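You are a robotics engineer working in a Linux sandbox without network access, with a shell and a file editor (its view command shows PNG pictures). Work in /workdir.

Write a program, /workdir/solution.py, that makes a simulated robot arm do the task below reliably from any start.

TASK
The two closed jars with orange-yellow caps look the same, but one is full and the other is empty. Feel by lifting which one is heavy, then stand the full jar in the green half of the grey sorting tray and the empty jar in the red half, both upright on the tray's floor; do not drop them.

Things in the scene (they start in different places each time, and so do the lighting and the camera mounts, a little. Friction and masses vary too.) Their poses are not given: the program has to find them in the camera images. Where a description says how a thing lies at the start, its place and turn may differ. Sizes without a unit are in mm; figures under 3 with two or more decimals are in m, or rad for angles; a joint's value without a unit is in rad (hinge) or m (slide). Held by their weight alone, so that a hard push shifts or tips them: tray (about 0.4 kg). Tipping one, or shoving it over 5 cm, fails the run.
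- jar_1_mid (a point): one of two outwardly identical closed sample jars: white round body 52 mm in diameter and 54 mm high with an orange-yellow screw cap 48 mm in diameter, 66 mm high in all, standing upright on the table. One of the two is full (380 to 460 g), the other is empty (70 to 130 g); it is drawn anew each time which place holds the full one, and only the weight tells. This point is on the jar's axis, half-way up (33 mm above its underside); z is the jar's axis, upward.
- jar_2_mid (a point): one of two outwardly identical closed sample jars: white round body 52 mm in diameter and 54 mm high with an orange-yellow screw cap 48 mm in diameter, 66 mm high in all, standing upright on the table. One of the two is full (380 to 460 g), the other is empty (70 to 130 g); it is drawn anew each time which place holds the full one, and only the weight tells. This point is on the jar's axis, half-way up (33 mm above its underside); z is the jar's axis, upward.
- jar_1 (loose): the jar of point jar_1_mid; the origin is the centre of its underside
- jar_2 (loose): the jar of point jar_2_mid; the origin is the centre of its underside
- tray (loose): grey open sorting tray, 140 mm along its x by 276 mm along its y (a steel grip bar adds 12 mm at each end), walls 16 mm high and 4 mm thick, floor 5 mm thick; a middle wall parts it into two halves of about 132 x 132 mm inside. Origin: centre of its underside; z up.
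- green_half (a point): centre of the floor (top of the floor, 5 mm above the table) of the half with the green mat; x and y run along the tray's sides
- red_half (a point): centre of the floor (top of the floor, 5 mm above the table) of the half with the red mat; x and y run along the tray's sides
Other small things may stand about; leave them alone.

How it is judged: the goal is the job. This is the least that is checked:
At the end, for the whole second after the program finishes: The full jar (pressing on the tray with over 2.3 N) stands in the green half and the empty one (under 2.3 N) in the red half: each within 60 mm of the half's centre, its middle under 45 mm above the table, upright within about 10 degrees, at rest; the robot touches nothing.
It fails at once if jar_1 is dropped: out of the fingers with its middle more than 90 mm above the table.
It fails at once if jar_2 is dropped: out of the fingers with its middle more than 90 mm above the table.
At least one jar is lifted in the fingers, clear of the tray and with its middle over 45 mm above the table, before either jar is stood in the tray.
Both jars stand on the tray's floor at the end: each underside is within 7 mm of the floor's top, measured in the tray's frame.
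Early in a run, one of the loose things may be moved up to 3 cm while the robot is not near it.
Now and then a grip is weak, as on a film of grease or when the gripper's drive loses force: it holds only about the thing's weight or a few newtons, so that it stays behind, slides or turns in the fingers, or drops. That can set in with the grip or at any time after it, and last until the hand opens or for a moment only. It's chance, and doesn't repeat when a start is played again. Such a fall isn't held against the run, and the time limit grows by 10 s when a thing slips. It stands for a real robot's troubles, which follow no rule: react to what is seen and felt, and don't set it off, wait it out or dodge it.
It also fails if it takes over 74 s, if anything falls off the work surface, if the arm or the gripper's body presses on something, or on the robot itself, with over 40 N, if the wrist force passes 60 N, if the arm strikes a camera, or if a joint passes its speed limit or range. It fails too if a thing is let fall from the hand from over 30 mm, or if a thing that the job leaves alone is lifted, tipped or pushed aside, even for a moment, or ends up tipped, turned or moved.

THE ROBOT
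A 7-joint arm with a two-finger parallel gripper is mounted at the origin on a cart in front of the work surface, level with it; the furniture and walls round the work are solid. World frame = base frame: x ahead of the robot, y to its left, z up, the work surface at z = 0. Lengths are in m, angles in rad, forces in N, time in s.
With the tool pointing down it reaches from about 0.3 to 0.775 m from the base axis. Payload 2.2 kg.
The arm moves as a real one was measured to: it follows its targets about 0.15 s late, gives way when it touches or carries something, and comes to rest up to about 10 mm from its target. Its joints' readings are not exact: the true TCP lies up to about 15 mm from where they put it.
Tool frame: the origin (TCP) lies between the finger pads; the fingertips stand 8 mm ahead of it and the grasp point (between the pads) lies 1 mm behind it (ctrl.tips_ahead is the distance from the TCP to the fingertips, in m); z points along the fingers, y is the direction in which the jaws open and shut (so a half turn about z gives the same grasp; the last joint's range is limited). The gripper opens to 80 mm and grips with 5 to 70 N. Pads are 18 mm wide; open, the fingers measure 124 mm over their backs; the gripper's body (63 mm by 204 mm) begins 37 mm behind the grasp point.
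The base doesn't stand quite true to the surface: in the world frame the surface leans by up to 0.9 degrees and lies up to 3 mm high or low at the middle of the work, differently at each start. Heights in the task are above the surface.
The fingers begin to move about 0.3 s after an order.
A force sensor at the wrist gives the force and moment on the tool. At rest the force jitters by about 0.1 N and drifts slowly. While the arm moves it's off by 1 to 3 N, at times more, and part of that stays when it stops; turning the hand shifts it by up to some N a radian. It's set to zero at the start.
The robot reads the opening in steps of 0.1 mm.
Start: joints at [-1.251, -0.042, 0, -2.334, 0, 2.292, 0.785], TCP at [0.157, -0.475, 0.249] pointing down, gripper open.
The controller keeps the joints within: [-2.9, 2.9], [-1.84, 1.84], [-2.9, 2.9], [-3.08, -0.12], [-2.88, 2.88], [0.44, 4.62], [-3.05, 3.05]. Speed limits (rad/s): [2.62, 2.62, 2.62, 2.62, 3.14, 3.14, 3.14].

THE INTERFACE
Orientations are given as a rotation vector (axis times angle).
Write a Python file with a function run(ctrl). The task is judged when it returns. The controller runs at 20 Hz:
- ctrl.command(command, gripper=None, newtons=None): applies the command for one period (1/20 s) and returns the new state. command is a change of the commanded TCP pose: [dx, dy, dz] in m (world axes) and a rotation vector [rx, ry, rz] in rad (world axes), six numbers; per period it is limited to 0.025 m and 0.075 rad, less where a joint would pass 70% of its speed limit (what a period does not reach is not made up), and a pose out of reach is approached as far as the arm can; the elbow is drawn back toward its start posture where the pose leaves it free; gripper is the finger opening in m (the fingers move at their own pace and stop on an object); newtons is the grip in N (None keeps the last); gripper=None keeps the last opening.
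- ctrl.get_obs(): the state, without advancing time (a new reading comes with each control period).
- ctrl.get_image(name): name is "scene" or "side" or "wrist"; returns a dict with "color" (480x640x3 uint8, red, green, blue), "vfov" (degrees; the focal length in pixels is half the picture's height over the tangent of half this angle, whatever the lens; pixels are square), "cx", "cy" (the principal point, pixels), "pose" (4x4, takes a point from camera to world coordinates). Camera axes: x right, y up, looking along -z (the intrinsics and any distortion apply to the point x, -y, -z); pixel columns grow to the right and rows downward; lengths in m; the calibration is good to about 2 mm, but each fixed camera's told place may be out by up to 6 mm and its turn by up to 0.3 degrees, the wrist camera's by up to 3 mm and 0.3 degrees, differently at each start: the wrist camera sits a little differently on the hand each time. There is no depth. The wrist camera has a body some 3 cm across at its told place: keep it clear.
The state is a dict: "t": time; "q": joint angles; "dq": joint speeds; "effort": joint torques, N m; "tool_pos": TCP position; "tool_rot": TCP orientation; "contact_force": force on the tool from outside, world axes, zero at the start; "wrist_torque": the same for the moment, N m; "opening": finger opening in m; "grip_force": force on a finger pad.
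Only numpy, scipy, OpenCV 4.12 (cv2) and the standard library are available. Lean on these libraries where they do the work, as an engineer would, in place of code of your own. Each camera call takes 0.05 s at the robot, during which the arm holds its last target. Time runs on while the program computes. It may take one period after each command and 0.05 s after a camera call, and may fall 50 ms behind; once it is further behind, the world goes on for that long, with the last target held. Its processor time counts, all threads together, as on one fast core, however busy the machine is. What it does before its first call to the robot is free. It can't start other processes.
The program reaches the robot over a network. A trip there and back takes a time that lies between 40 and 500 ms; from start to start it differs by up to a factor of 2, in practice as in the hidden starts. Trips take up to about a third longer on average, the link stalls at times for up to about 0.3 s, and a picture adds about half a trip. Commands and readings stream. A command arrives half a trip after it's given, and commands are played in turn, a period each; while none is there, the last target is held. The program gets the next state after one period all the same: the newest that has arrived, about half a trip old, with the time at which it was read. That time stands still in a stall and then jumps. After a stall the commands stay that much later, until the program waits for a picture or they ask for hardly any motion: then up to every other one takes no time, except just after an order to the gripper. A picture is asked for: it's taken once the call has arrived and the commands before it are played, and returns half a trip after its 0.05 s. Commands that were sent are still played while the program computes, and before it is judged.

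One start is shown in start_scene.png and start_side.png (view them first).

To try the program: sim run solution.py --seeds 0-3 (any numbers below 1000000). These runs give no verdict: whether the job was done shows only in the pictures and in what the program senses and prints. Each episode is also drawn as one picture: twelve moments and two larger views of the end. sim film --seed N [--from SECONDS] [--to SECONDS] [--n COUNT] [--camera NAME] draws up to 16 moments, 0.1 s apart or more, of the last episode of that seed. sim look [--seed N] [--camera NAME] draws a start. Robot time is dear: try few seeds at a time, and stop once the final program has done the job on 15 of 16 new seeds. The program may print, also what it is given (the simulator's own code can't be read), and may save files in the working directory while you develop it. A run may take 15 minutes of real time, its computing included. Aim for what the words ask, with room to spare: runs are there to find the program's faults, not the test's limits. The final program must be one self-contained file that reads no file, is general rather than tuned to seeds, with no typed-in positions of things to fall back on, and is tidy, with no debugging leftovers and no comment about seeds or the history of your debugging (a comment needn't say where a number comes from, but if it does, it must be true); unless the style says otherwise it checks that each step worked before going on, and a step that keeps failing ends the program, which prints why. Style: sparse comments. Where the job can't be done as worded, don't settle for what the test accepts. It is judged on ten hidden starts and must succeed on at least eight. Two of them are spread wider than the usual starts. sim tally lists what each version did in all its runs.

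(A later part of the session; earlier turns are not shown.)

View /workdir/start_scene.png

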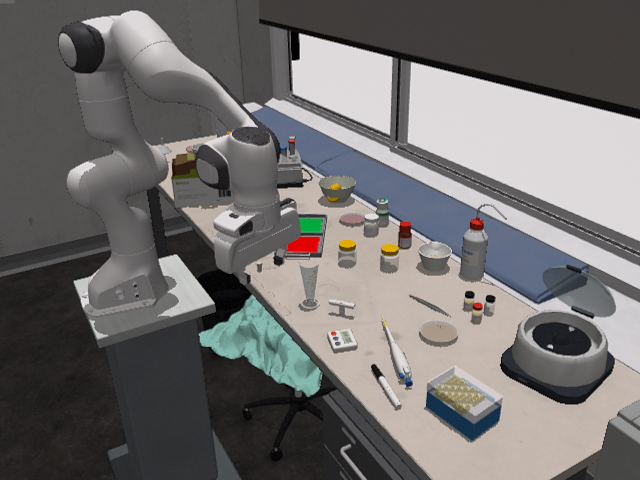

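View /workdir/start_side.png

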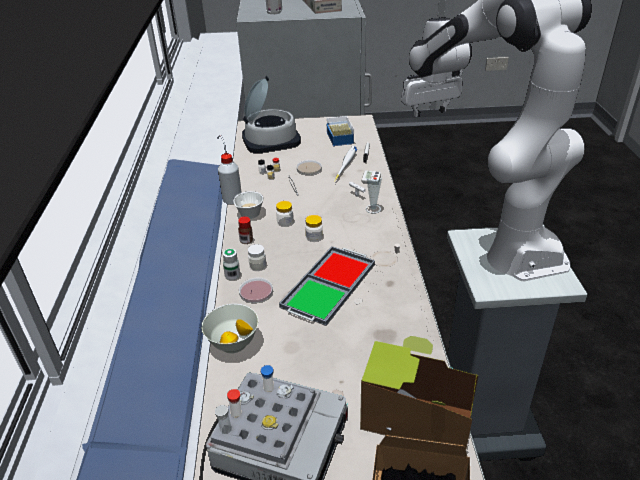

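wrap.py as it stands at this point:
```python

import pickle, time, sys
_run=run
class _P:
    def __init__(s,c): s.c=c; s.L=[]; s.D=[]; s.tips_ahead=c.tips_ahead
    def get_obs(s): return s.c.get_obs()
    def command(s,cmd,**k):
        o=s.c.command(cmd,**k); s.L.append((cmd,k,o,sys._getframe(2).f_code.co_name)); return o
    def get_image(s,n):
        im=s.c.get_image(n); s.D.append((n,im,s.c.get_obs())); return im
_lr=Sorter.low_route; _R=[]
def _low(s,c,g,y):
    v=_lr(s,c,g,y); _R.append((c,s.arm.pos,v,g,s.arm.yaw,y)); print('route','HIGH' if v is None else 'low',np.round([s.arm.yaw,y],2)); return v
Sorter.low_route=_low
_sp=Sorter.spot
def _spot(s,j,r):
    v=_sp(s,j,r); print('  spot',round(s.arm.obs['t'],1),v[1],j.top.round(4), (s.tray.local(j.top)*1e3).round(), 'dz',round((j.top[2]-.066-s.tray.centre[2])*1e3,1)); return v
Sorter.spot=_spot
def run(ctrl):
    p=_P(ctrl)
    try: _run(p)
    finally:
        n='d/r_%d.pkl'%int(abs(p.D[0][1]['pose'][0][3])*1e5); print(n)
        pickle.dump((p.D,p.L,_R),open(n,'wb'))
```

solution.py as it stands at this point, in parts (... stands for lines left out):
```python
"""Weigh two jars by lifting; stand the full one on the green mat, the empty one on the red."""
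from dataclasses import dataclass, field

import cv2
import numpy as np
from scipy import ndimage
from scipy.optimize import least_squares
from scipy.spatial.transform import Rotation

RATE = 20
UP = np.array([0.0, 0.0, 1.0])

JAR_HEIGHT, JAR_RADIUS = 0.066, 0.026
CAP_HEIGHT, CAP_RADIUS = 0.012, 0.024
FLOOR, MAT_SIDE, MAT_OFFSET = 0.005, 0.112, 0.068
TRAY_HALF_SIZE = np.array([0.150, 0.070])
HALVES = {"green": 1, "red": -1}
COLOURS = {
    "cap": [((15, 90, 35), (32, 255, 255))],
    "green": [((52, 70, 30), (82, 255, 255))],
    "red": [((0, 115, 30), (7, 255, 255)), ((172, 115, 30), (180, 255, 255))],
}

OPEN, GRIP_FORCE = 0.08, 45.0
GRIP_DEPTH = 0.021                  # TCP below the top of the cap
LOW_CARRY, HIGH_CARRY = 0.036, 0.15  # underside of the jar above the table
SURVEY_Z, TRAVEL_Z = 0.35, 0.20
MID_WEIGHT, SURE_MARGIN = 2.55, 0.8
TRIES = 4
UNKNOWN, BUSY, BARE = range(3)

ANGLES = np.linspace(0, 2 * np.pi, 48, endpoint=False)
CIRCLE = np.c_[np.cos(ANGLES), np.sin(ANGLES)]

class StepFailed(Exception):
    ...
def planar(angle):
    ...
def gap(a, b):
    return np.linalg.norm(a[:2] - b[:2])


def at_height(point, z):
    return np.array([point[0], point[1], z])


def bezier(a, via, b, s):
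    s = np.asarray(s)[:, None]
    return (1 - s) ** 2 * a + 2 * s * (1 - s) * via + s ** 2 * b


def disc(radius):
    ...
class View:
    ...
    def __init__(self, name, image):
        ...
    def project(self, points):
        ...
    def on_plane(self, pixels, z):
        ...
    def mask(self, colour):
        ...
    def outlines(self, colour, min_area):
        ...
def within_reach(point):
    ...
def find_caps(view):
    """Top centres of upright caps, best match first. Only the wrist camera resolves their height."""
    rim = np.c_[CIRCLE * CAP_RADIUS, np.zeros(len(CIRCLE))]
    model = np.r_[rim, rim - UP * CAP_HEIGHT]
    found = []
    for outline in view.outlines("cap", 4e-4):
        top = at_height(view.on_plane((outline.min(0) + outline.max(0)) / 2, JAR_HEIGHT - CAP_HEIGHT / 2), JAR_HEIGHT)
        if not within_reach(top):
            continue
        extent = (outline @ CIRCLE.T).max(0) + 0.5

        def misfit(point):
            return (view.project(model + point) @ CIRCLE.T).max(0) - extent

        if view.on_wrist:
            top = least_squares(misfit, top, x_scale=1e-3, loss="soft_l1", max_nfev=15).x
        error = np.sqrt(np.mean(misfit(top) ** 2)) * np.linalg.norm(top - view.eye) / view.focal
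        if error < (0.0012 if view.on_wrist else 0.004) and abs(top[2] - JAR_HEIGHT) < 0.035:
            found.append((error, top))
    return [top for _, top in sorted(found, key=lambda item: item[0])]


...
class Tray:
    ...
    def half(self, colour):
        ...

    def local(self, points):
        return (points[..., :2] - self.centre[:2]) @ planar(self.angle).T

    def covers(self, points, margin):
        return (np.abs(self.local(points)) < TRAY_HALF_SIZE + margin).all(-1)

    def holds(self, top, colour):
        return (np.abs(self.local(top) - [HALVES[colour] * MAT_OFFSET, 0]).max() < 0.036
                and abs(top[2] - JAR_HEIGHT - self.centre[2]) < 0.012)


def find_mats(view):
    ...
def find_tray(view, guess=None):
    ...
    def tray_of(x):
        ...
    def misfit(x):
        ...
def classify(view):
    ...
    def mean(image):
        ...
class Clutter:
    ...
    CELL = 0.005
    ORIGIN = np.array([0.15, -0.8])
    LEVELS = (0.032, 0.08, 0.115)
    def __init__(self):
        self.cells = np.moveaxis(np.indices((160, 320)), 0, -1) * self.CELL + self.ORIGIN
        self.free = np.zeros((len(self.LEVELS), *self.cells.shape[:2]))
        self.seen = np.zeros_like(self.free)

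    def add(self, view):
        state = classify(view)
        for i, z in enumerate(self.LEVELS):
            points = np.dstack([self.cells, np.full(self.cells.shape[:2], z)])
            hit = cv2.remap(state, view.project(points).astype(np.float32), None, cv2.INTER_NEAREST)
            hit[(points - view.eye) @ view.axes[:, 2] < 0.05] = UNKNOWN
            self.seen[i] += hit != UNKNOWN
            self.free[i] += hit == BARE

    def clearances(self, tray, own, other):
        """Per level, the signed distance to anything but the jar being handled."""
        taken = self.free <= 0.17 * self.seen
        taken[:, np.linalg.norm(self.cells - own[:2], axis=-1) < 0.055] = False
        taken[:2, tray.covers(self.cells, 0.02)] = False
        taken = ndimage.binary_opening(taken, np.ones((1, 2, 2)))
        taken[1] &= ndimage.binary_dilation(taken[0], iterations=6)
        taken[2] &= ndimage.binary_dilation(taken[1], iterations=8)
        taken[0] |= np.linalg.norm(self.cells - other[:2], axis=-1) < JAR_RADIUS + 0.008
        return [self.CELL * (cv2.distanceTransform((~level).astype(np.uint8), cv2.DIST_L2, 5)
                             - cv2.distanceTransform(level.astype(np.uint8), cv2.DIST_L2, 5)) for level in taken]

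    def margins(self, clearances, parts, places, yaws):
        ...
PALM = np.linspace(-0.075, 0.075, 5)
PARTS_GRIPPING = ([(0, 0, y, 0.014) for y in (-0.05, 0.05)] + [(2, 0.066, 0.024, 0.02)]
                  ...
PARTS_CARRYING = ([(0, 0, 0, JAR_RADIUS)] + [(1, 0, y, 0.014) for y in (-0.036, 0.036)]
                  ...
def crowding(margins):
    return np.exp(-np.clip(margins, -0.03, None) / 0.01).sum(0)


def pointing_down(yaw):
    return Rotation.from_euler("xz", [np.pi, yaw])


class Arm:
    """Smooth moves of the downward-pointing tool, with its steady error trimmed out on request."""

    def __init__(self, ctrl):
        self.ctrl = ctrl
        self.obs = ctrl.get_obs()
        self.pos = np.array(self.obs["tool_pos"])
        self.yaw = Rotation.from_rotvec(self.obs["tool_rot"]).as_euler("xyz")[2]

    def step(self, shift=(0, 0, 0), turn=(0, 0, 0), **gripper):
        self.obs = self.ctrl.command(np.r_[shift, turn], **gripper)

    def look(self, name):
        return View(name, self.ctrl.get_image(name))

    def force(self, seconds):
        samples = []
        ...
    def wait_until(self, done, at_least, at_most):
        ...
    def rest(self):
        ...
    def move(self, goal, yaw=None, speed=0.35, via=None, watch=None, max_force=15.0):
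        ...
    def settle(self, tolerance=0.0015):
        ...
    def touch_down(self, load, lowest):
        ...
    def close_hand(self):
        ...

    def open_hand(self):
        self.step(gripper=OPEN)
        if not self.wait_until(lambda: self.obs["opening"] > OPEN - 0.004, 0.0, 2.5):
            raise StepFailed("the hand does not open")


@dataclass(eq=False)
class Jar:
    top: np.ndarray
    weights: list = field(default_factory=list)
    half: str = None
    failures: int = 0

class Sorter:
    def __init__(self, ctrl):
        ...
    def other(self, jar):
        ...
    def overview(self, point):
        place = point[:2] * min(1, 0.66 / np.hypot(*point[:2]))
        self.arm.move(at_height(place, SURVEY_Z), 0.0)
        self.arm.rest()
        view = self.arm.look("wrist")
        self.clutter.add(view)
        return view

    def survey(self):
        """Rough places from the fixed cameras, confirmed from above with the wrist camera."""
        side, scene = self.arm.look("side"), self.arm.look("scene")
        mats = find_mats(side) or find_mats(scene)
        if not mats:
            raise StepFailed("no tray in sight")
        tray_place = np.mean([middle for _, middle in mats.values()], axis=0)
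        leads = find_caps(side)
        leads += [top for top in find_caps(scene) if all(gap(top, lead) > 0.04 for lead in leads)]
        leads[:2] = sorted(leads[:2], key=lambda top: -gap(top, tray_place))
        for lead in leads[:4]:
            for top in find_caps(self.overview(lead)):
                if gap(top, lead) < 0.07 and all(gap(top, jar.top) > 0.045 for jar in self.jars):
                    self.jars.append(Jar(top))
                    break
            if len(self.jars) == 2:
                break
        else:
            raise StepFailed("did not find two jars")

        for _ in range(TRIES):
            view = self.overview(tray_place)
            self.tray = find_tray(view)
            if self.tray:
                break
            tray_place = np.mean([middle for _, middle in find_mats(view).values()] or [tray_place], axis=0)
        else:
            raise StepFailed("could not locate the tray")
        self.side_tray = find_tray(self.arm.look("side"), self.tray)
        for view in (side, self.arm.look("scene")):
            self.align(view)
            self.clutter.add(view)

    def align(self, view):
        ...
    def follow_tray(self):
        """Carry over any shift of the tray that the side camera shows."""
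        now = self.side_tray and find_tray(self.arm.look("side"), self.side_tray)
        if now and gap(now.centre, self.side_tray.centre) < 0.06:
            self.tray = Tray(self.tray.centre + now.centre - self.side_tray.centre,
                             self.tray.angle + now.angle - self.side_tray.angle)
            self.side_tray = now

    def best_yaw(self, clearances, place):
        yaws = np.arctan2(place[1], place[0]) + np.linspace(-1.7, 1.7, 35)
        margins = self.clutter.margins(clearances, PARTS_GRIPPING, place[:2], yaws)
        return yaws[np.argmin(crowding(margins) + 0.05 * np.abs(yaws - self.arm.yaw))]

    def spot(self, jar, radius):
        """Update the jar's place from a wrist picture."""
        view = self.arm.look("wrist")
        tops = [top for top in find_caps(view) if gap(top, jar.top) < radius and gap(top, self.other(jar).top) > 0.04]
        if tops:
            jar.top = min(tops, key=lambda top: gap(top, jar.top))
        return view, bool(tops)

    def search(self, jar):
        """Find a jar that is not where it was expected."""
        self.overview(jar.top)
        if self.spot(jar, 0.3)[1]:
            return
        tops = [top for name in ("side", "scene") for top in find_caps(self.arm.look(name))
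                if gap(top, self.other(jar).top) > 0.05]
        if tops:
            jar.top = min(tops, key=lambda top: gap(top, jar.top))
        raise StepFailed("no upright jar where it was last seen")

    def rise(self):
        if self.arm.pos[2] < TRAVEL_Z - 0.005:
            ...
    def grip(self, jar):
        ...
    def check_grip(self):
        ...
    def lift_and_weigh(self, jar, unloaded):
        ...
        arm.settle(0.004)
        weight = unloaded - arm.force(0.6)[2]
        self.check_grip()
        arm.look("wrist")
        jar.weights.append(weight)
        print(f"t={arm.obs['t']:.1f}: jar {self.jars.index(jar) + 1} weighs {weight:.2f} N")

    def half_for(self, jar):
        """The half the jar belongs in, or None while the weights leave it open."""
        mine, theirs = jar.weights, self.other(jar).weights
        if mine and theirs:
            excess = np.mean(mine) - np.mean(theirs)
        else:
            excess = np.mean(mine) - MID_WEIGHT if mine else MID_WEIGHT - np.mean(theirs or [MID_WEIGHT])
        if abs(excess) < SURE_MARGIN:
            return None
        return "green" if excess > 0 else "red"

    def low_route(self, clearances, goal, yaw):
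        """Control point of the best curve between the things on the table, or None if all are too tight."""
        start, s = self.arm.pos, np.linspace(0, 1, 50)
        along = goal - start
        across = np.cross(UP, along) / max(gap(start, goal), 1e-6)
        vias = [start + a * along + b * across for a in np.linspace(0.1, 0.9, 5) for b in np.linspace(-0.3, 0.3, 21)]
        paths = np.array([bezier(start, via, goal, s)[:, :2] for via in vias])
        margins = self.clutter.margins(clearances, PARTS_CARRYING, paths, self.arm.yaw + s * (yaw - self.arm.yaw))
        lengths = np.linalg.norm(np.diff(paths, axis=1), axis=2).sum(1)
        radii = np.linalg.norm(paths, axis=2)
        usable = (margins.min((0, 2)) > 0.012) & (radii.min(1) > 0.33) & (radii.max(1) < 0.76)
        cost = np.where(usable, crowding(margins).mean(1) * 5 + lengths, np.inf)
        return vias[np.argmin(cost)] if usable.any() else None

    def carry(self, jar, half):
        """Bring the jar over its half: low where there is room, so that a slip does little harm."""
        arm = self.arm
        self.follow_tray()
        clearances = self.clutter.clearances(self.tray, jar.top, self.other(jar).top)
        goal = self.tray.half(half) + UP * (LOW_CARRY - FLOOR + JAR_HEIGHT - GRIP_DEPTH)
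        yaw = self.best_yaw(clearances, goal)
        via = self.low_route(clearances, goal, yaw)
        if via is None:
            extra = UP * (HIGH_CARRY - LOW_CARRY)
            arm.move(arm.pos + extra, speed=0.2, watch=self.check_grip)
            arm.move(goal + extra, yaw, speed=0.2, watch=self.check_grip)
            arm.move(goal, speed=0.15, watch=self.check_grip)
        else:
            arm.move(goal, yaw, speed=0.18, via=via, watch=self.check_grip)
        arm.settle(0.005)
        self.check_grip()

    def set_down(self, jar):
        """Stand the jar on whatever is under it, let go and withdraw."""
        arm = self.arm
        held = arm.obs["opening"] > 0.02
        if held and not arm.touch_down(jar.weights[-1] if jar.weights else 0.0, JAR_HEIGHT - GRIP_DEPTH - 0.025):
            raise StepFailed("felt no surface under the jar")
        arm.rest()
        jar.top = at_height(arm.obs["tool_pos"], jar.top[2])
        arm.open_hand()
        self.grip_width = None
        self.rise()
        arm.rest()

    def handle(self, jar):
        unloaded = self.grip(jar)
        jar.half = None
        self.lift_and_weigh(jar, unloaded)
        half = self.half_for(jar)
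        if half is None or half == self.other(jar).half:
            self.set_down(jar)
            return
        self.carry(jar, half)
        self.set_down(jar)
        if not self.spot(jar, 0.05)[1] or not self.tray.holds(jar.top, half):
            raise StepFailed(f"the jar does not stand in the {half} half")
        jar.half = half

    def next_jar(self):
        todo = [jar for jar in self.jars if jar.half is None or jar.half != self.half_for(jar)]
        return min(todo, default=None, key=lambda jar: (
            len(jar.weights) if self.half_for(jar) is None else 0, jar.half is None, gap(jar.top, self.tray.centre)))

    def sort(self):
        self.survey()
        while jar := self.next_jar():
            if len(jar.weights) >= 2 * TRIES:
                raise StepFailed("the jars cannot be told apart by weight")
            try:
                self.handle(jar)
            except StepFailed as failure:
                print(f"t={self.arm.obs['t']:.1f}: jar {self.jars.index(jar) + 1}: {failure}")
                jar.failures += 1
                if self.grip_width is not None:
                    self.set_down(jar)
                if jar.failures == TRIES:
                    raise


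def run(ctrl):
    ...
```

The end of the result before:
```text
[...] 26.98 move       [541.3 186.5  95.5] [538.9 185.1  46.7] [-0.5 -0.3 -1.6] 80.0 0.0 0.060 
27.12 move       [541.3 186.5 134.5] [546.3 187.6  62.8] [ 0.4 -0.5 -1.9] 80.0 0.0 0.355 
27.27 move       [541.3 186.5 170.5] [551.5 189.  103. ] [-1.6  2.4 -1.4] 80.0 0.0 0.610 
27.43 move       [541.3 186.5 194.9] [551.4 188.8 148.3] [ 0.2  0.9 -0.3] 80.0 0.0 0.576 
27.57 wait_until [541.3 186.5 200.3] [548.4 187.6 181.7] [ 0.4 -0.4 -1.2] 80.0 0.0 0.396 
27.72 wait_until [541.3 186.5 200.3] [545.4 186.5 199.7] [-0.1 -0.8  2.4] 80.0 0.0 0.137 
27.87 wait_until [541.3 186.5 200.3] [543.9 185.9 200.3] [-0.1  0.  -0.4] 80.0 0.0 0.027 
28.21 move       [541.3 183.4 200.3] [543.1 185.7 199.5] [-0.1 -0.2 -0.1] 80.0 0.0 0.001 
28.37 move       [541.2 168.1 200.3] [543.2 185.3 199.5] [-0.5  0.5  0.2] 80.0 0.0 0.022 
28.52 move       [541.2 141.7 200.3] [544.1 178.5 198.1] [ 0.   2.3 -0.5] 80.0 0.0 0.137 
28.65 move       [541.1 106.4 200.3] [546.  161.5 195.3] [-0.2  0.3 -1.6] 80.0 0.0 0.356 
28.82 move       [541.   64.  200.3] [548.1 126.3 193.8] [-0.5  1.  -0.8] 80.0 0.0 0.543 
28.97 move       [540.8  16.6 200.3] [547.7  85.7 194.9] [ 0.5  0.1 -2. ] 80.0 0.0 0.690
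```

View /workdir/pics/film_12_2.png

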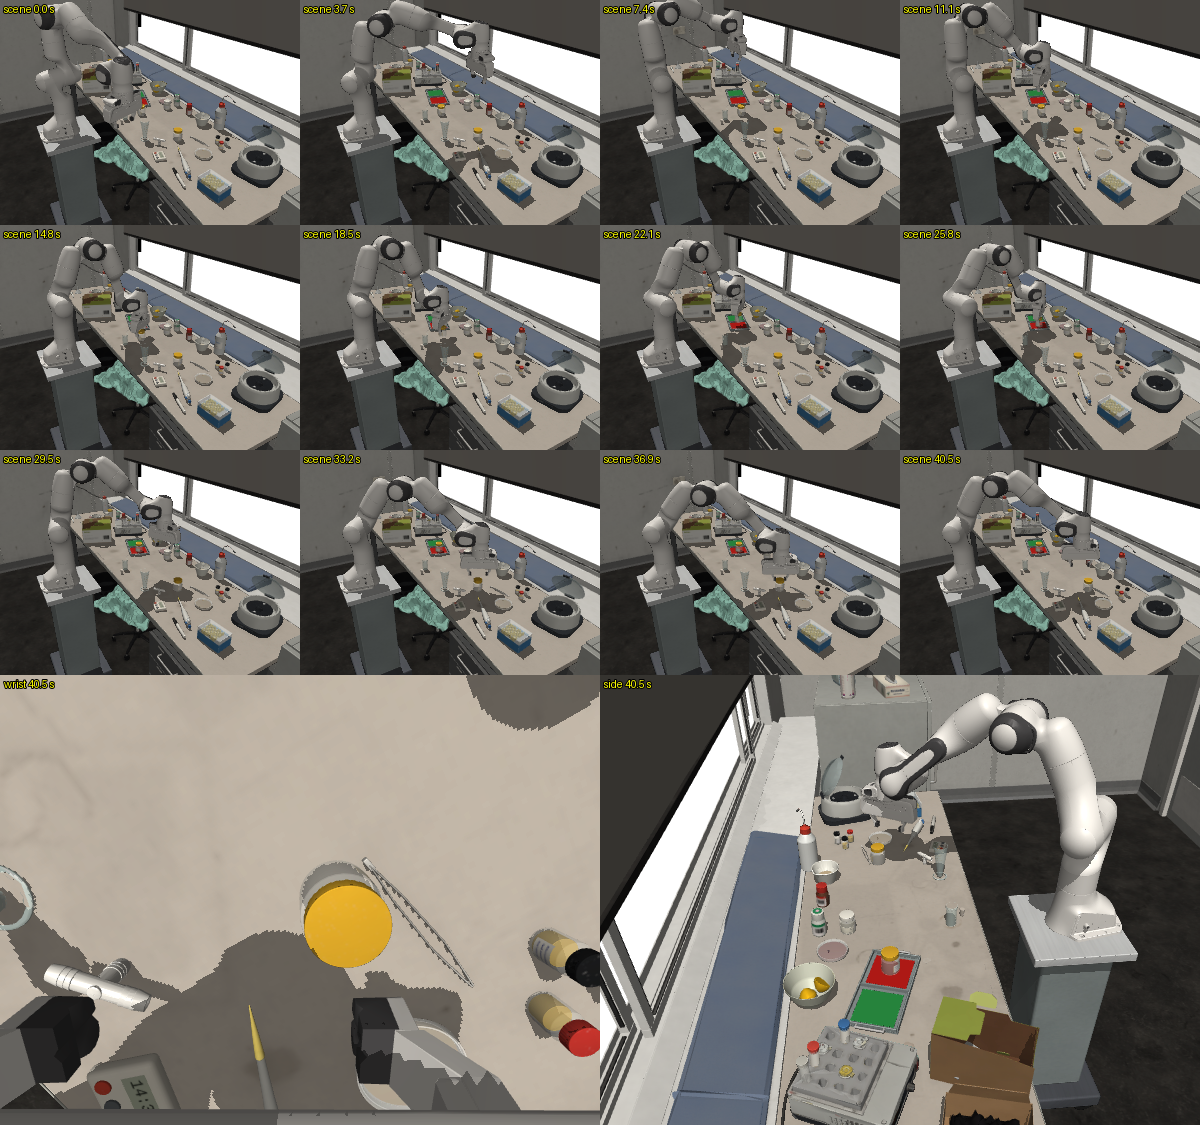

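```bash
cd /workdir; cat > rt.py <<'E'
from solution import *; import pickle,sys
rows=[]
for n in sys.argv[1:]:
  D,L,R=pickle.load(open(f'd/r_{n}.pkl','rb'))
  for C,a,v,g,y0,y1 in R[-1:]:
    r=[]
    for c in C:
        im=cv2.resize(np.dstack([(c<=0)*np.uint8(200)]*3),None,fx=2,fy=2,interpolation=0)
        px=lambda p:((p[...,:2]-Clutter.ORIGIN)/.0025)[...,::-1].astype(np.int32)
        P=bezier(a,(a+g)/2,g,np.linspace(0,1,30)) if v is None else (bezier(a,v,g,np.linspace(0,1,30)) if v.ndim==1 else v)
        cv2.polylines(im,[px(P)],0,(0,0,255) if v is None else (0,255,0))
        for p,y in((a,y0),(g,y1)):
            cv2.polylines(im,[px(p[:2]+np.array([[1,1],[1,-1],[-1,-1],[-1,1]])*[.032,.102]@planar(y))],1,(0,255,255))
        r.append(im[::-1,::-1])
    rows.append(np.hstack(r))
cv2.imwrite('m.png',np.vstack(rows))
E
python3 rt.py 58075 61089 56481
python3 -c "
import cv2,numpy as np,pickle
rows=[]
for n in (58075,61089):
    D,L,R=pickle.load(open(f'd/r_{n}.pkl','rb'))
    rows.append(np.hstack([D[i][1]['color'][...,::-1] for i in (4,8,9)]))
cv2.imwrite('m2.png',np.vstack(rows))"
```

View /workdir/m.png

View /workdir/m2.png

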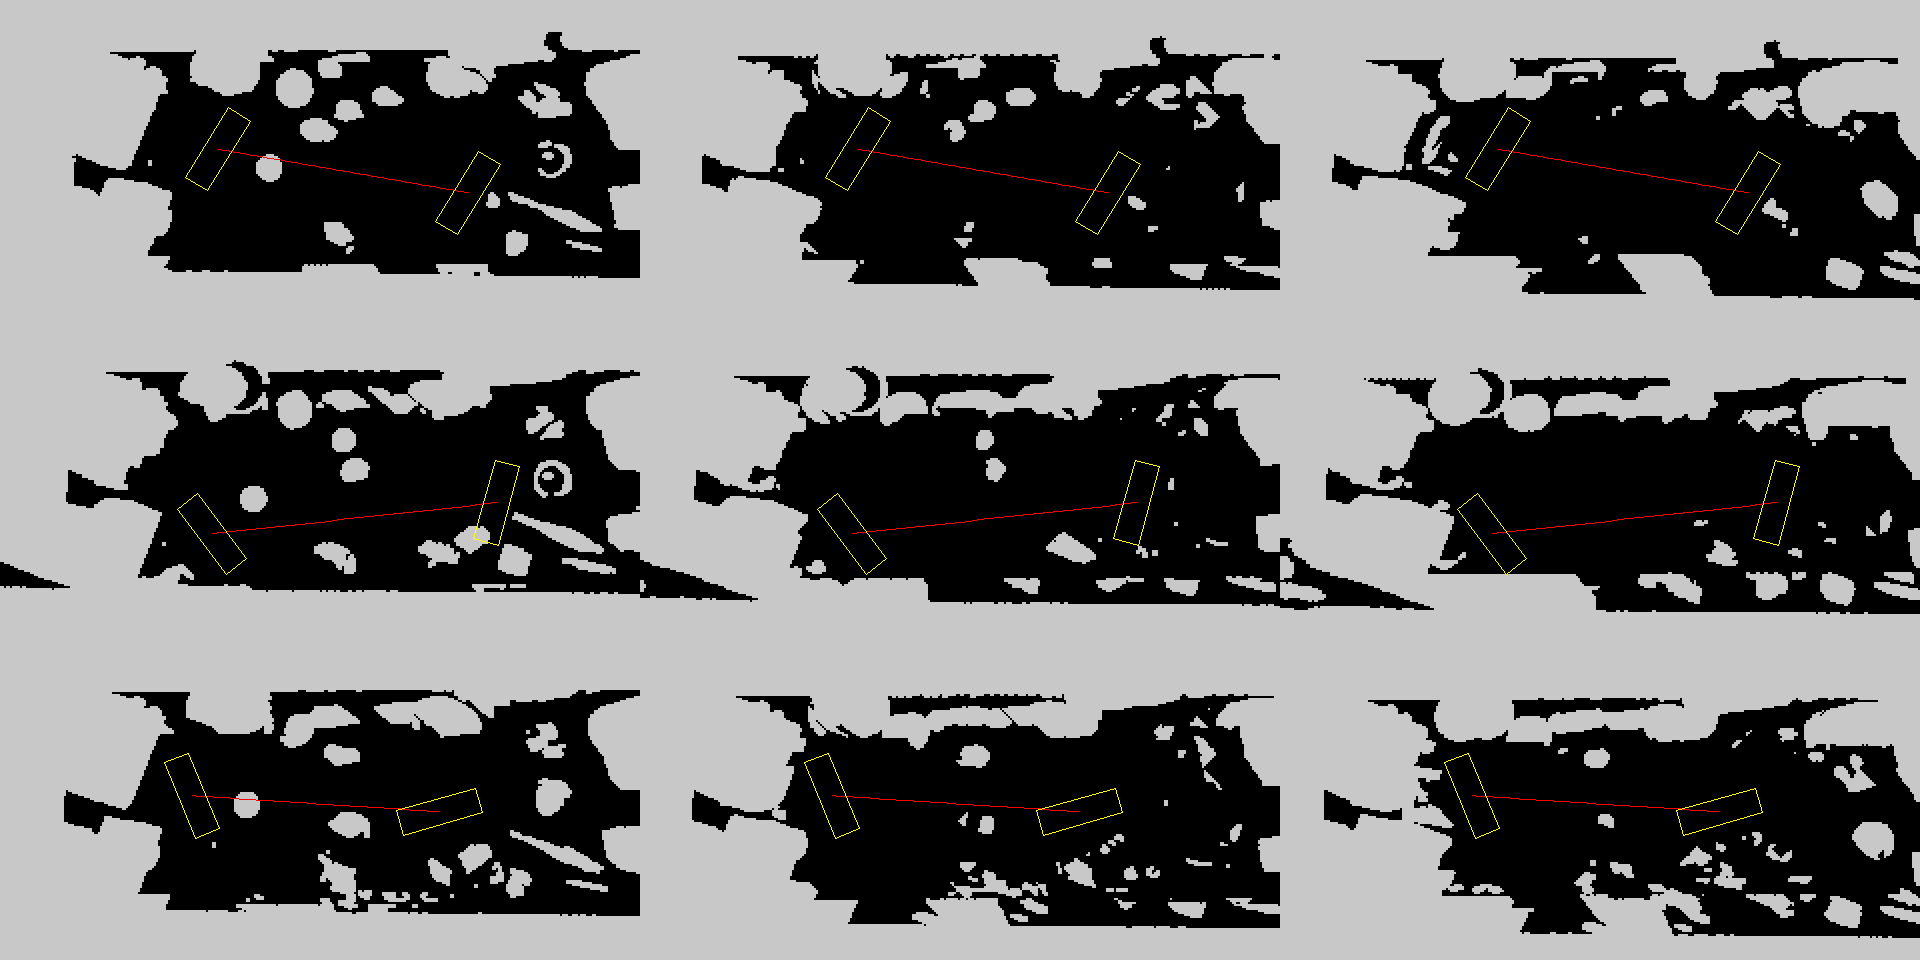

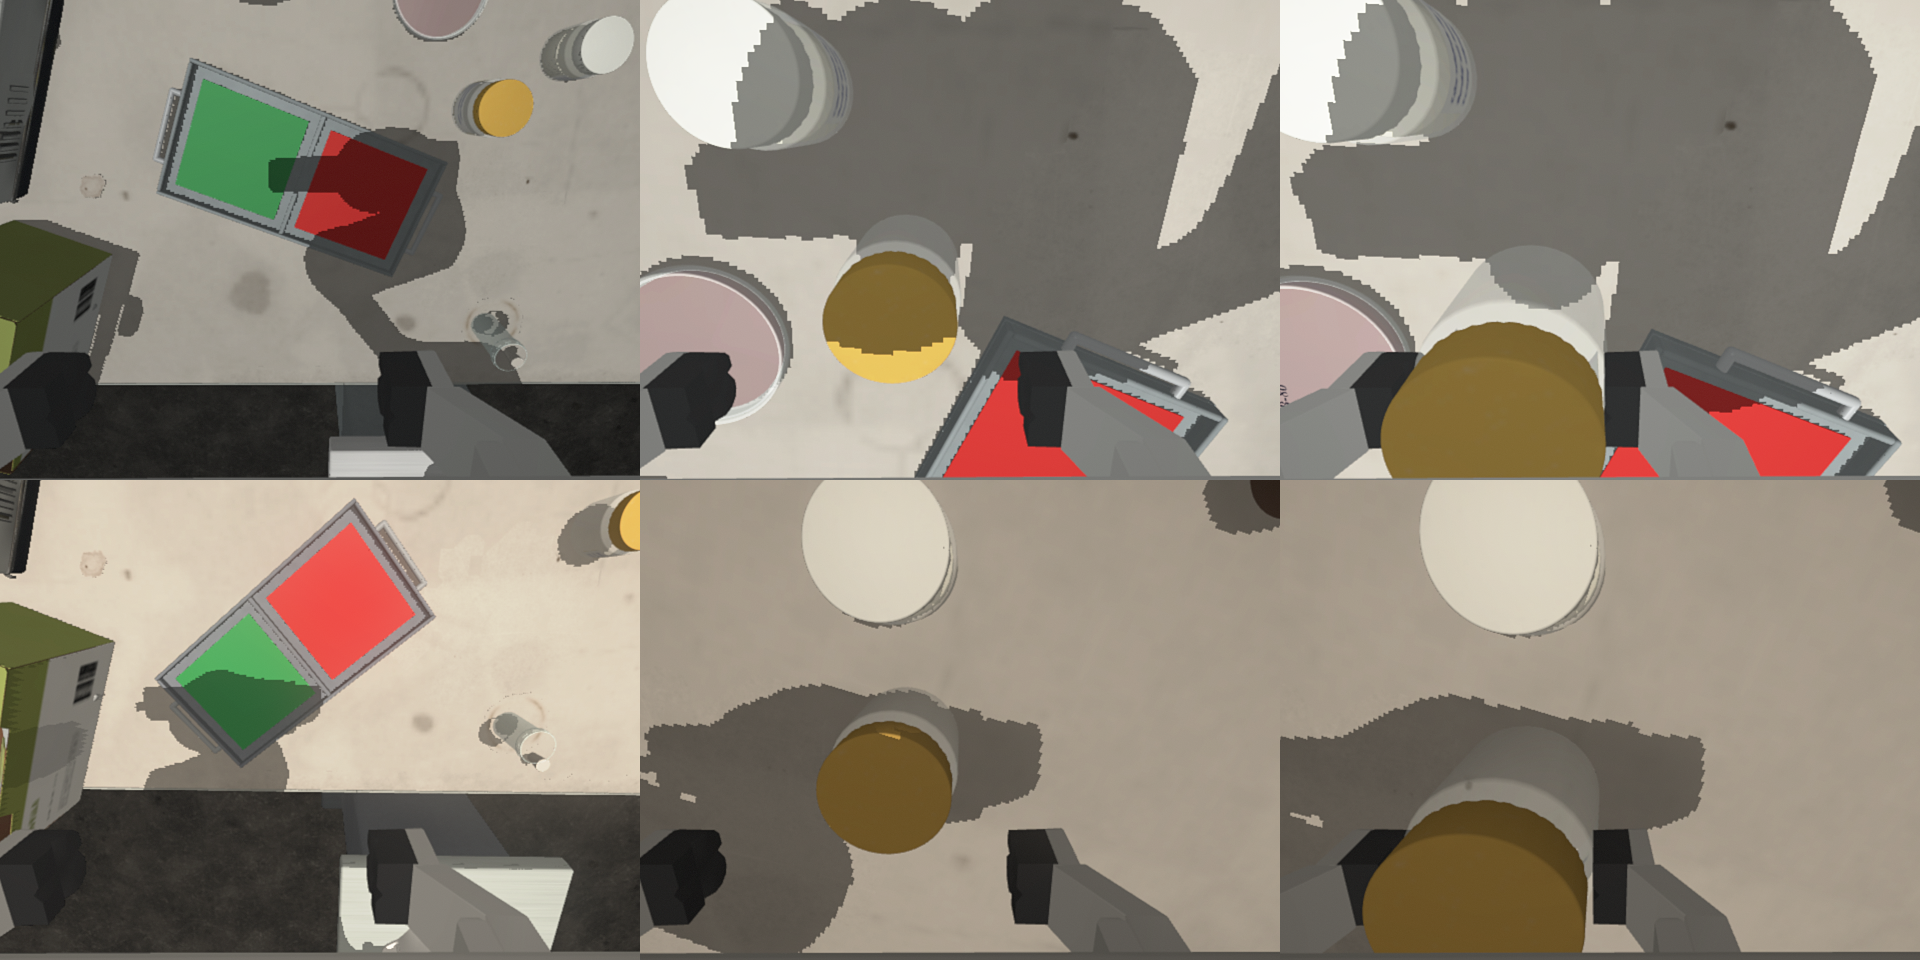

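```bash
cd /workdir; python3 - <<'E'
s=open('solution.py').read()
def rep(a,b):
    global s
    assert s.count(a)==1,(a,s.count(a)); s=s.replace(a,b)
def between(a,b,new):
    global s
    i=s.index(a); j=s.index(b,i); s=s[:i]+new+s[j:]
rep("from dataclasses import dataclass, field\n","from dataclasses import dataclass, field\nfrom itertools import product\n")
rep("from scipy.optimize import least_squares\n","from scipy.interpolate import BPoly, interp1d\nfrom scipy.optimize import least_squares\nfrom scipy.signal.windows import tukey\n")
between("def bezier","def disc",'''def bezier(controls, count=50):
    """Points along Bezier curves; the first axis runs over the control points."""
    return BPoly(np.asarray(controls)[:, None], [0, 1])(np.linspace(0, 1, count))


def arc_length(path):
    steps = np.linalg.norm(np.diff(path, axis=0, prepend=path[:1]), axis=-1)
    return np.cumsum(steps, axis=0)


''')
rep('''        if not within_reach(top):
            continue
''','''        if not within_reach(top) or outline.min() < 1 or (outline.max(0) > np.array(view.rgb.shape[1::-1]) - 2).any():
            continue
''')
rep('''    def holds(self''','''    def on_wall(self, points):
        """Whether a jar set down here would catch a wall."""
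        inside = (np.abs(np.abs(self.local(points)) - [MAT_OFFSET, 0]) < 0.028).all(-1)
        return self.covers(points, JAR_RADIUS + 0.012) & ~inside

    def holds(self''')
rep("< 0.036\n","< 0.045\n")
rep('''        self.seen = np.zeros_like(self.free)
''','''        self.seen = np.zeros_like(self.free)
        self.jar_places = np.zeros(self.cells.shape[:2], bool)

    def around(self, point, radius):
        return np.linalg.norm(self.cells - point[:2], axis=-1) < radius

    def explain_by_jar(self, top):
        self.jar_places |= self.around(top, 0.055)
''')
rep("def clearances(self, tray, own, other):","def clearances(self, tray, other_jar):")
rep("taken[:, np.linalg.norm(self.cells - own[:2], axis=-1) < 0.055] = False","taken[:, self.jar_places] = False")
rep("np.linalg.norm(self.cells - other[:2], axis=-1) < JAR_RADIUS + 0.008","self.around(other_jar, JAR_RADIUS + 0.008)")
between("class Arm:","    def step(",'''class Arm:
    """Smooth moves of the downward-pointing tool, with its steady error trimmed out on request."""

    def __init__(self, ctrl):
        self.ctrl = ctrl
        self.obs = ctrl.get_obs()
        self.pos = np.array(self.obs["tool_pos"])
        self.yaw = Rotation.from_rotvec(self.obs["tool_rot"]).as_euler("xyz")[2]
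        self.correction = np.zeros(6)

''')
between("    def step(","    def look(",'''    def step(self, shift=(0, 0, 0), turn=0.0, **gripper):
        part = 0.4 * self.correction
        self.correction -= part
        self.obs = self.ctrl.command(np.r_[shift, 0, 0, turn] + part, **gripper)
        self.pos, self.yaw = self.pos + shift, self.yaw + turn

''')
between("    def rest(","@dataclass(eq=False)",'''    def rest(self, at_least=0.3):
        self.wait_until(lambda: np.abs(self.obs["dq"]).max() < 0.04, at_least, 1.2)

    def move(self, *controls, yaw=None, speed=0.38, watch=None, max_force=15.0):
        """Follow the Bezier curve from here through the control points."""
        turn = 0.0 if yaw is None else yaw - self.yaw
        path = bezier([self.pos, *controls])
        along = arc_length(path) + np.linspace(0, 1e-6, len(path))
        ramp = 0.25 + 0.6 * speed
        seconds = ramp + max(along[-1] / speed, abs(turn) / 1.3, (abs(turn) + along[-1] / 0.45) / 2.0)
        pace = tukey(round(seconds * RATE) + 2, 2 * ramp / seconds)[1:-1]
        pace /= pace.sum()
        points = interp1d(along / along[-1], path, axis=0)(np.minimum(np.cumsum(pace), 1))
        start_force, bumps = np.array(self.obs["contact_force"]), 0
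        for point, share in zip(points, pace):
            self.step(point - self.pos, share * turn)
            bumps = bumps + 1 if np.linalg.norm(self.obs["contact_force"] - start_force) > max_force else 0
            if bumps > 2:
                raise StepFailed("the hand ran into something")
            if watch:
                watch()

    def trim(self):
        """Take the error of the resting arm out over the next few periods."""
        shift = self.pos - self.obs["tool_pos"]
        if np.linalg.norm(shift) > 0.05:
            raise StepFailed("the arm does not reach its target")
        turn = pointing_down(self.yaw) * Rotation.from_rotvec(self.obs["tool_rot"]).inv()
        self.correction = 0.9 * np.r_[shift, turn.as_rotvec()]

    def settle(self, tolerance):
        self.rest()
        for _ in range(3):
            if np.linalg.norm(self.pos - self.obs["tool_pos"]) < tolerance:
                return
            self.trim()
            self.rest(0.55)

    def holding(self):
        return self.obs["opening"] > 0.04

    def touch_down(self):
        """Lower the held jar until the surface pushes back, then ease off."""
        free_force = self.force(0.15)[2]
        pushes = 0
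        while pushes < 2 and self.holding():
            if self.pos[2] < -0.005:
                raise StepFailed("felt no surface under the jar")
            self.step(-UP * 0.035 / RATE)
            pushes = pushes + 1 if self.obs["contact_force"][2] - free_force > 4.5 else 0
        self.move(at_height(self.pos, max(self.pos[2], self.obs["tool_pos"][2] - 0.003)), speed=0.1, max_force=30.0)

    def close_hand(self):
        """Returns the vertical wrist force, read before the fingers start to move."""
        self.step(gripper=0.0, newtons=GRIP_FORCE)
        unloaded = self.force(0.35)[2]
        self.wait_until(lambda: self.obs["grip_force"] > 0.9 * GRIP_FORCE, 0.1, 1.2)
        return unloaded

    def open_hand(self):
        self.step(gripper=OPEN)
        if not self.wait_until(lambda: self.obs["opening"] > OPEN - 0.008, 0.0, 3.0):
            raise StepFailed("the hand does not open")


''')
rep("at_height(place, SURVEY_Z), 0.0)\n        self.arm.rest()","at_height(place, SURVEY_Z), yaw=0.0)\n        self.arm.force(0.15)")
rep("                    self.jars.append(Jar(top))\n","                    self.jars.append(Jar(top))\n                    self.clutter.explain_by_jar(top)\n")
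between("    def best_yaw","    def search",'''    def best_yaw(self, clearances, place):
        yaws = np.arctan2(place[1], place[0]) + np.linspace(-1.7, 1.7, 35)
        margins = self.clutter.margins(clearances, PARTS_GRIPPING, place[:2], yaws)
        return yaws[np.argmin(crowding(margins) + 0.15 * np.abs(yaws - self.arm.yaw))]

    def spot(self, jar, radius):
        """Update the jars' places from a wrist picture; returns whether this jar is in it."""
        view, other = self.arm.look("wrist"), self.other(jar)
        if self.arm.pos[2] > TRAVEL_Z - 0.01:
            self.clutter.add(view)
        tops = []
        for top in find_caps(view):
            if gap(top, other.top) < min(0.045, gap(top, jar.top)):
                other.top = top
            elif gap(top, jar.top) < radius:
                tops.append(top)
        if tops:
            jar.top = min(tops, key=lambda top: gap(top, jar.top))
        return bool(tops)

''')
rep("if self.spot(jar, 0.3)[1]:","if self.spot(jar, 0.3):")
between("    def rise","    def half_for",'''    def rise(self, z=TRAVEL_Z):
        if self.arm.pos[2] < z - 0.005:
            self.arm.move(at_height(self.arm.pos, z), speed=0.3, max_force=30.0)

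    def go_above(self, jar):
        """Travel to the jar, with the jaws turned to where there is most room."""
        yaw = self.best_yaw(self.clutter.clearances(self.tray, self.other(jar).top), jar.top)
        if gap(self.arm.pos, jar.top) > 0.015 or abs(yaw - self.arm.yaw) > 0.3:
            self.rise()
            self.arm.move(at_height(jar.top, TRAVEL_Z), yaw=yaw)
            self.arm.force(0.15)
        return yaw

    def grip(self, jar):
        """Close the fingers on the jar; returns the wrist force with no load."""
        arm = self.arm
        self.go_above(jar)
        if not self.spot(jar, 0.07):
            self.search(jar)
        if not jar.weights and not jar.failures:
            self.clutter.explain_by_jar(jar.top)
        arm.move(jar.top + UP * HOVER, yaw=self.go_above(jar), speed=0.2)
        arm.rest()
        if not self.spot(jar, 0.015):
            raise StepFailed("the jar is not under the hand")
        arm.trim()
        arm.move(at_height(jar.top, arm.pos[2] - 0.01), jar.top - UP * GRIP_DEPTH, speed=0.09, max_force=8.0)
        arm.settle(0.004)
        unloaded = arm.close_hand()
        self.grip_width = arm.obs["opening"]
        if abs(self.grip_width - 2 * JAR_RADIUS) > 0.006:
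            raise StepFailed(f"the fingers closed to {self.grip_width * 1000:.0f} mm")
        return unloaded

    def check_grip(self):
        """Give up a weak grip as soon as the jar can be set down safely."""
        arm = self.arm
        if not arm.holding():
            raise StepFailed("the jar slipped out")
        weak = abs(arm.obs["opening"] - self.grip_width) > 0.002 or arm.obs["grip_force"] < 0.6 * GRIP_FORCE
        low = arm.pos[2] < self.tray.centre[2] + JAR_HEIGHT + LOW_CARRY
        if weak and low and not self.tray.on_wall(arm.pos):
            raise StepFailed("the grip is weak")

    def cap_in_hand(self):
        """Row of the held cap's leading edge in the wrist picture."""
        view = self.arm.look("wrist")
        outlines = view.outlines("cap", 4e-4)
        if not outlines:
            raise StepFailed("the jar is not in the hand")
        return max(outlines, key=len)[:, 1].min()

    def lift_and_weigh(self, jar, unloaded):
        arm = self.arm
        gripped_row = self.cap_in_hand()
        arm.move(arm.pos + UP * (LOW_CARRY + LIFT_SAG), speed=0.08, watch=self.check_grip)
        arm.rest()
        weight = unloaded - arm.force(0.5)[2]
        self.check_grip()
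        if abs(self.cap_in_hand() - gripped_row) > 15:
            raise StepFailed("the jar slid in the fingers")
        jar.weights.append(weight)
        print(f"t={arm.obs['t']:.1f}: jar {self.jars.index(jar) + 1} weighs {weight:.2f} N")

''')
between("    def low_route","    def next_jar",'''    def low_route(self, clearances, goal, yaw):
        """Control points of the best curve between the things on the table, or None if all are too tight."""
        start = self.arm.pos
        ahead = goal - start
        across = np.cross(UP, ahead) / max(gap(start, goal), 1e-6)
        sways = np.linspace(-0.3, 0.3, 13)
        controls = np.array([[start, start + a * ahead + b * across, start + c * ahead + d * across, goal]
                             for a, b, c, d in product((0.1, 0.4), sways, (0.6, 1.0), sways)])
        paths = bezier(controls.swapaxes(0, 1), 40)[..., :2]
        along = arc_length(paths)
        yaws = self.arm.yaw + (yaw - self.arm.yaw) * along / np.maximum(along[-1], 1e-6)
        margins = self.clutter.margins(clearances, PARTS_CARRYING, paths, yaws)
        room = margins.min(0)
        # Where an end is itself tight, the route has to widen away from it.
        from_ends = np.minimum(room[0] + 0.1 * along, room[-1] + 0.1 * (along[-1] - along)) - 0.003
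        radii = np.linalg.norm(paths, axis=-1)
        usable = ((room > np.minimum(from_ends, 0.015)) & (radii > 0.32) & (radii < 0.76)).all(0)
        cost = along[-1] * (1 + (6 * crowding(margins) + 2 * self.tray.on_wall(paths)).mean(0))
        return controls[np.argmin(np.where(usable, cost, np.inf)), 1:] if usable.any() else None

    def carry(self, jar, half):
        """Bring the jar over its half, low where there is room."""
        arm = self.arm
        self.follow_tray()
        clearances = self.clutter.clearances(self.tray, self.other(jar).top)
        goal = self.tray.half(half) + UP * (LOW_CARRY - FLOOR + JAR_HEIGHT - GRIP_DEPTH)
        yaw = self.best_yaw(clearances, goal)
        route = self.low_route(clearances, goal, yaw)
        if route is None:
            extra = UP * (HIGH_CARRY - LOW_CARRY)
            arm.move(arm.pos + extra, speed=0.2, watch=self.check_grip)
            arm.move(goal + extra, yaw=yaw, speed=0.25, watch=self.check_grip)
            arm.move(goal, speed=0.15, watch=self.check_grip)
        else:
            arm.move(*route, yaw=yaw, speed=0.18, watch=self.check_grip)
        arm.settle(0.014)

    def set_down(self, jar):
        """Stand the jar on what is under it, let go and withdraw; returns whether it is seen standing."""
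        arm = self.arm
        if arm.holding():
            arm.touch_down()
        if not arm.holding():
            self.rise(jar.top[2] + HOVER)
        arm.open_hand()
        self.grip_width = None
        jar.top = at_height(arm.obs["tool_pos"], jar.top[2])
        self.rise(max(jar.top[2], self.tray.centre[2] + JAR_HEIGHT) + 2 * HOVER)
        arm.rest()
        return self.spot(jar, 0.05)

    def handle(self, jar):
        unloaded = self.grip(jar)
        jar.half = None
        self.lift_and_weigh(jar, unloaded)
        half = self.half_for(jar)
        if half is None or half == self.other(jar).half:
            self.set_down(jar)
            return
        self.carry(jar, half)
        if not (self.set_down(jar) and self.tray.holds(jar.top, half)):
            raise StepFailed(f"the jar does not stand in the {half} half")
        jar.half = half

    def recover(self, jar):
        self.arm.rest()
        if self.grip_width is None:
            self.rise()
        elif self.set_down(jar) and jar.weights:
            half = self.half_for(jar)
            if half and self.tray.holds(jar.top, half):
                jar.half = half

''')
rep('''                if self.grip_width is not None:
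                    self.set_down(jar)
''','''                self.recover(jar)
''')
rep("if jar.failures == TRIES:","if jar.failures >= TRIES and jar.half is None:")
rep("SURVEY_Z, TRAVEL_Z = 0.35, 0.20\n","LIFT_SAG = 0.009\nHOVER = 0.035                       # TCP above the top of the cap\nSURVEY_Z, TRAVEL_Z = 0.35, 0.20\n")
open('solution.py','w').write(s)
w=open('wrap.py').read()
w=w.replace("_R.append((c,s.arm.pos,v,","_R.append((c,s.arm.pos,None if v is None else bezier([s.arm.pos,*v]),").replace("v[1],","v,")
w+='''
_ci=Sorter.cap_in_hand
def _c(s):
    v=_ci(s); print('  row',v,'z',round(s.arm.obs['tool_pos'][2],4)); return v
Sorter.cap_in_hand=_c
'''
open('wrap.py','w').write(w)
r=open('rt.py').read().replace("bezier(a,(a+g)/2,g,np.linspace(0,1,30)) if v is None else (bezier(a,v,g,np.linspace(0,1,30)) if v.ndim==1 else v)","np.array([a,g]) if v is None else v")
open('rt.py','w').write(r)
E
cat solution.py wrap.py > dev.py; sim run dev.py --seeds 2-5
```

```text
seed 2: ran (42.81 s, 0.05 s of it while the program computed)
  peaks (forces smoothed over 0.04 s; joint_speed as a share of its limit): {'wrist_N': 14.78, 'joint_speed': 0.34}
  printed:
      spot 7.4 True [ 0.4848 -0.0247  0.0709] [-270.   22.] dz -7.4
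      spot 9.8 True [ 0.4846 -0.0225  0.0705] [-268.   23.] dz -7.8
      row 311.0 z 0.0521
      row 311.0 z 0.09
    t=13.9: jar 2 weighs 1.05 N
    route low [-0.55 -0.52]
      spot 19.9 True [0.5672 0.1559 0.078 ] [-73.  -1.] dz -0.4
      spot 22.8 True [ 0.5186 -0.3904  0.0693] [-607. -123.] dz -9.1
      spot 25.2 True [ 0.5196 -0.389   0.0686] [-606. -124.] dz -9.8
      row 319.0 z 0.0497
      row 319.0 z 0.083
    t=30.1: jar 1 weighs 4.13 N
    route HIGH [-1.55  0.44]
      spot 41.1 True [0.6107 0.2793 0.0801] [58. -4.] dz 1.8
    done: 4.13 N jar in the green half, 1.05 N jar in the red half
    d/r_60042.pkl
seed 3: ran (47.68 s)
  peaks (forces smoothed over 0.04 s; joint_speed as a share of its limit): {'wrist_N': 12.84, 'joint_speed': 0.32}
  printed:
      spot 7.3 True [ 0.487  -0.0653  0.07  ] [-323.   11.] dz -6.6
      spot 8.7 True [ 0.4872 -0.0631  0.0696] [-321.   12.] dz -7.1
      row 311.0 z 0.0513
    t=12.9: jar 2: the jar slipped out
      spot 16.0 True [ 0.4897 -0.0712  0.0702] [-329.    8.] dz -6.5
      spot 16.0 True [ 0.4896 -0.0712  0.07  ] [-329.    8.] dz -6.6
      spot 17.3 True [ 0.4896 -0.0706  0.0697] [-328.    8.] dz -7.0
      row 316.0 z 0.0511
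      row 316.0 z 0.089
    t=21.4: jar 2 weighs 1.10 N
    route low [-0.04 -0.07]
      spot 27.7 True [0.5388 0.181  0.0764] [-72.  -0.] dz -0.3
      spot 30.4 True [ 0.5198 -0.3015  0.0716] [-551.  -58.] dz -5.1
      spot 32.5 True [ 0.5206 -0.2995  0.0705] [-549.  -59.] dz -6.2
      row 308.0 z 0.0527
      row 302.0 z 0.0869
    t=36.6: jar 1 weighs 4.32 N
    route HIGH [ 0.17 -1.18]
      spot 46.1 True [0.5582 0.309  0.0778] [58.  1.] dz 1.1
    done: 4.32 N jar in the green half, 1.10 N jar in the red half
    d/r_56481.pkl
seed 4: ran (38.84 s, 0.05 s of it while the program computed)
  peaks (forces smoothed over 0.04 s; joint_speed as a share of its limit): {'wrist_N': 13.66, 'joint_speed': 0.3}
  printed:
      spot 7.2 True [ 0.5911 -0.1066  0.0717] [-265. -124.] dz -3.4
      spot 8.5 True [ 0.5914 -0.1043  0.0722] [-262. -123.] dz -3.0
      row 312.0 z 0.0527
      row 312.0 z 0.0891
    t=13.1: jar 2 weighs 1.20 N
    route low [0.42 0.42]
      spot 19.2 True [0.5238 0.1104 0.0753] [-71.  -4.] dz 0.2
      spot 21.7 True [ 0.5155 -0.2821  0.0731] [-453.  -94.] dz -2.0
      spot 23.8 True [ 0.5169 -0.2801  0.0735] [-451.  -95.] dz -1.7
      row 309.0 z 0.0551
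      row 309.0 z 0.0894
    t=27.8: jar 1 weighs 4.12 N
    route HIGH [ 0.4  -0.58]
      spot 37.0 True [0.5538 0.2382 0.0755] [60. -1.] dz 0.3
    done: 4.12 N jar in the green half, 1.20 N jar in the red half
    d/r_59620.pkl
seed 5: ran (45.92 s, 0.07 s of it while the program computed)
  peaks (forces smoothed over 0.04 s; joint_speed as a share of its limit): {'wrist_N': 22.32, 'joint_speed': 0.39}
  printed:
      spot 8.3 True [ 0.5306 -0.2517  0.0679] [-436. -133.] dz -9.2
      spot 9.9 True [ 0.5311 -0.2492  0.0676] [-433. -134.] dz -9.5
      row 314.0 z 0.0474
      row 314.0 z 0.0813
    t=14.2: jar 2 weighs 4.59 N
    route low [ 0.76 -0.86]
      spot 22.6 True [0.4379 0.2536 0.0774] [61. -2.] dz 0.2
      spot 25.8 True [ 0.6175 -0.3577  0.0682] [-535. -229.] dz -9.0
      spot 30.2 True [ 0.6127 -0.3565  0.0684] [-534. -224.] dz -8.8
      row 319.0 z 0.0498
      row 319.0 z 0.0884
    t=34.6: jar 1 weighs 1.13 N
    route low [-2.23  0.59]
      spot 44.2 True [0.4279 0.1201 0.0744] [-74.  -3.] dz -2.7
    done: 1.13 N jar in the red half, 4.59 N jar in the green half
    d/r_60931.pkl
seed 2 drawn, picture: /workdir/pics/film_16_2.png
seed 3 drawn, picture: /workdir/pics/film_16_3.png
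seed 4 drawn, picture: /workdir/pics/film_16_4.png
seed 5 drawn, picture: /workdir/pics/film_16_5.png
4 run
```

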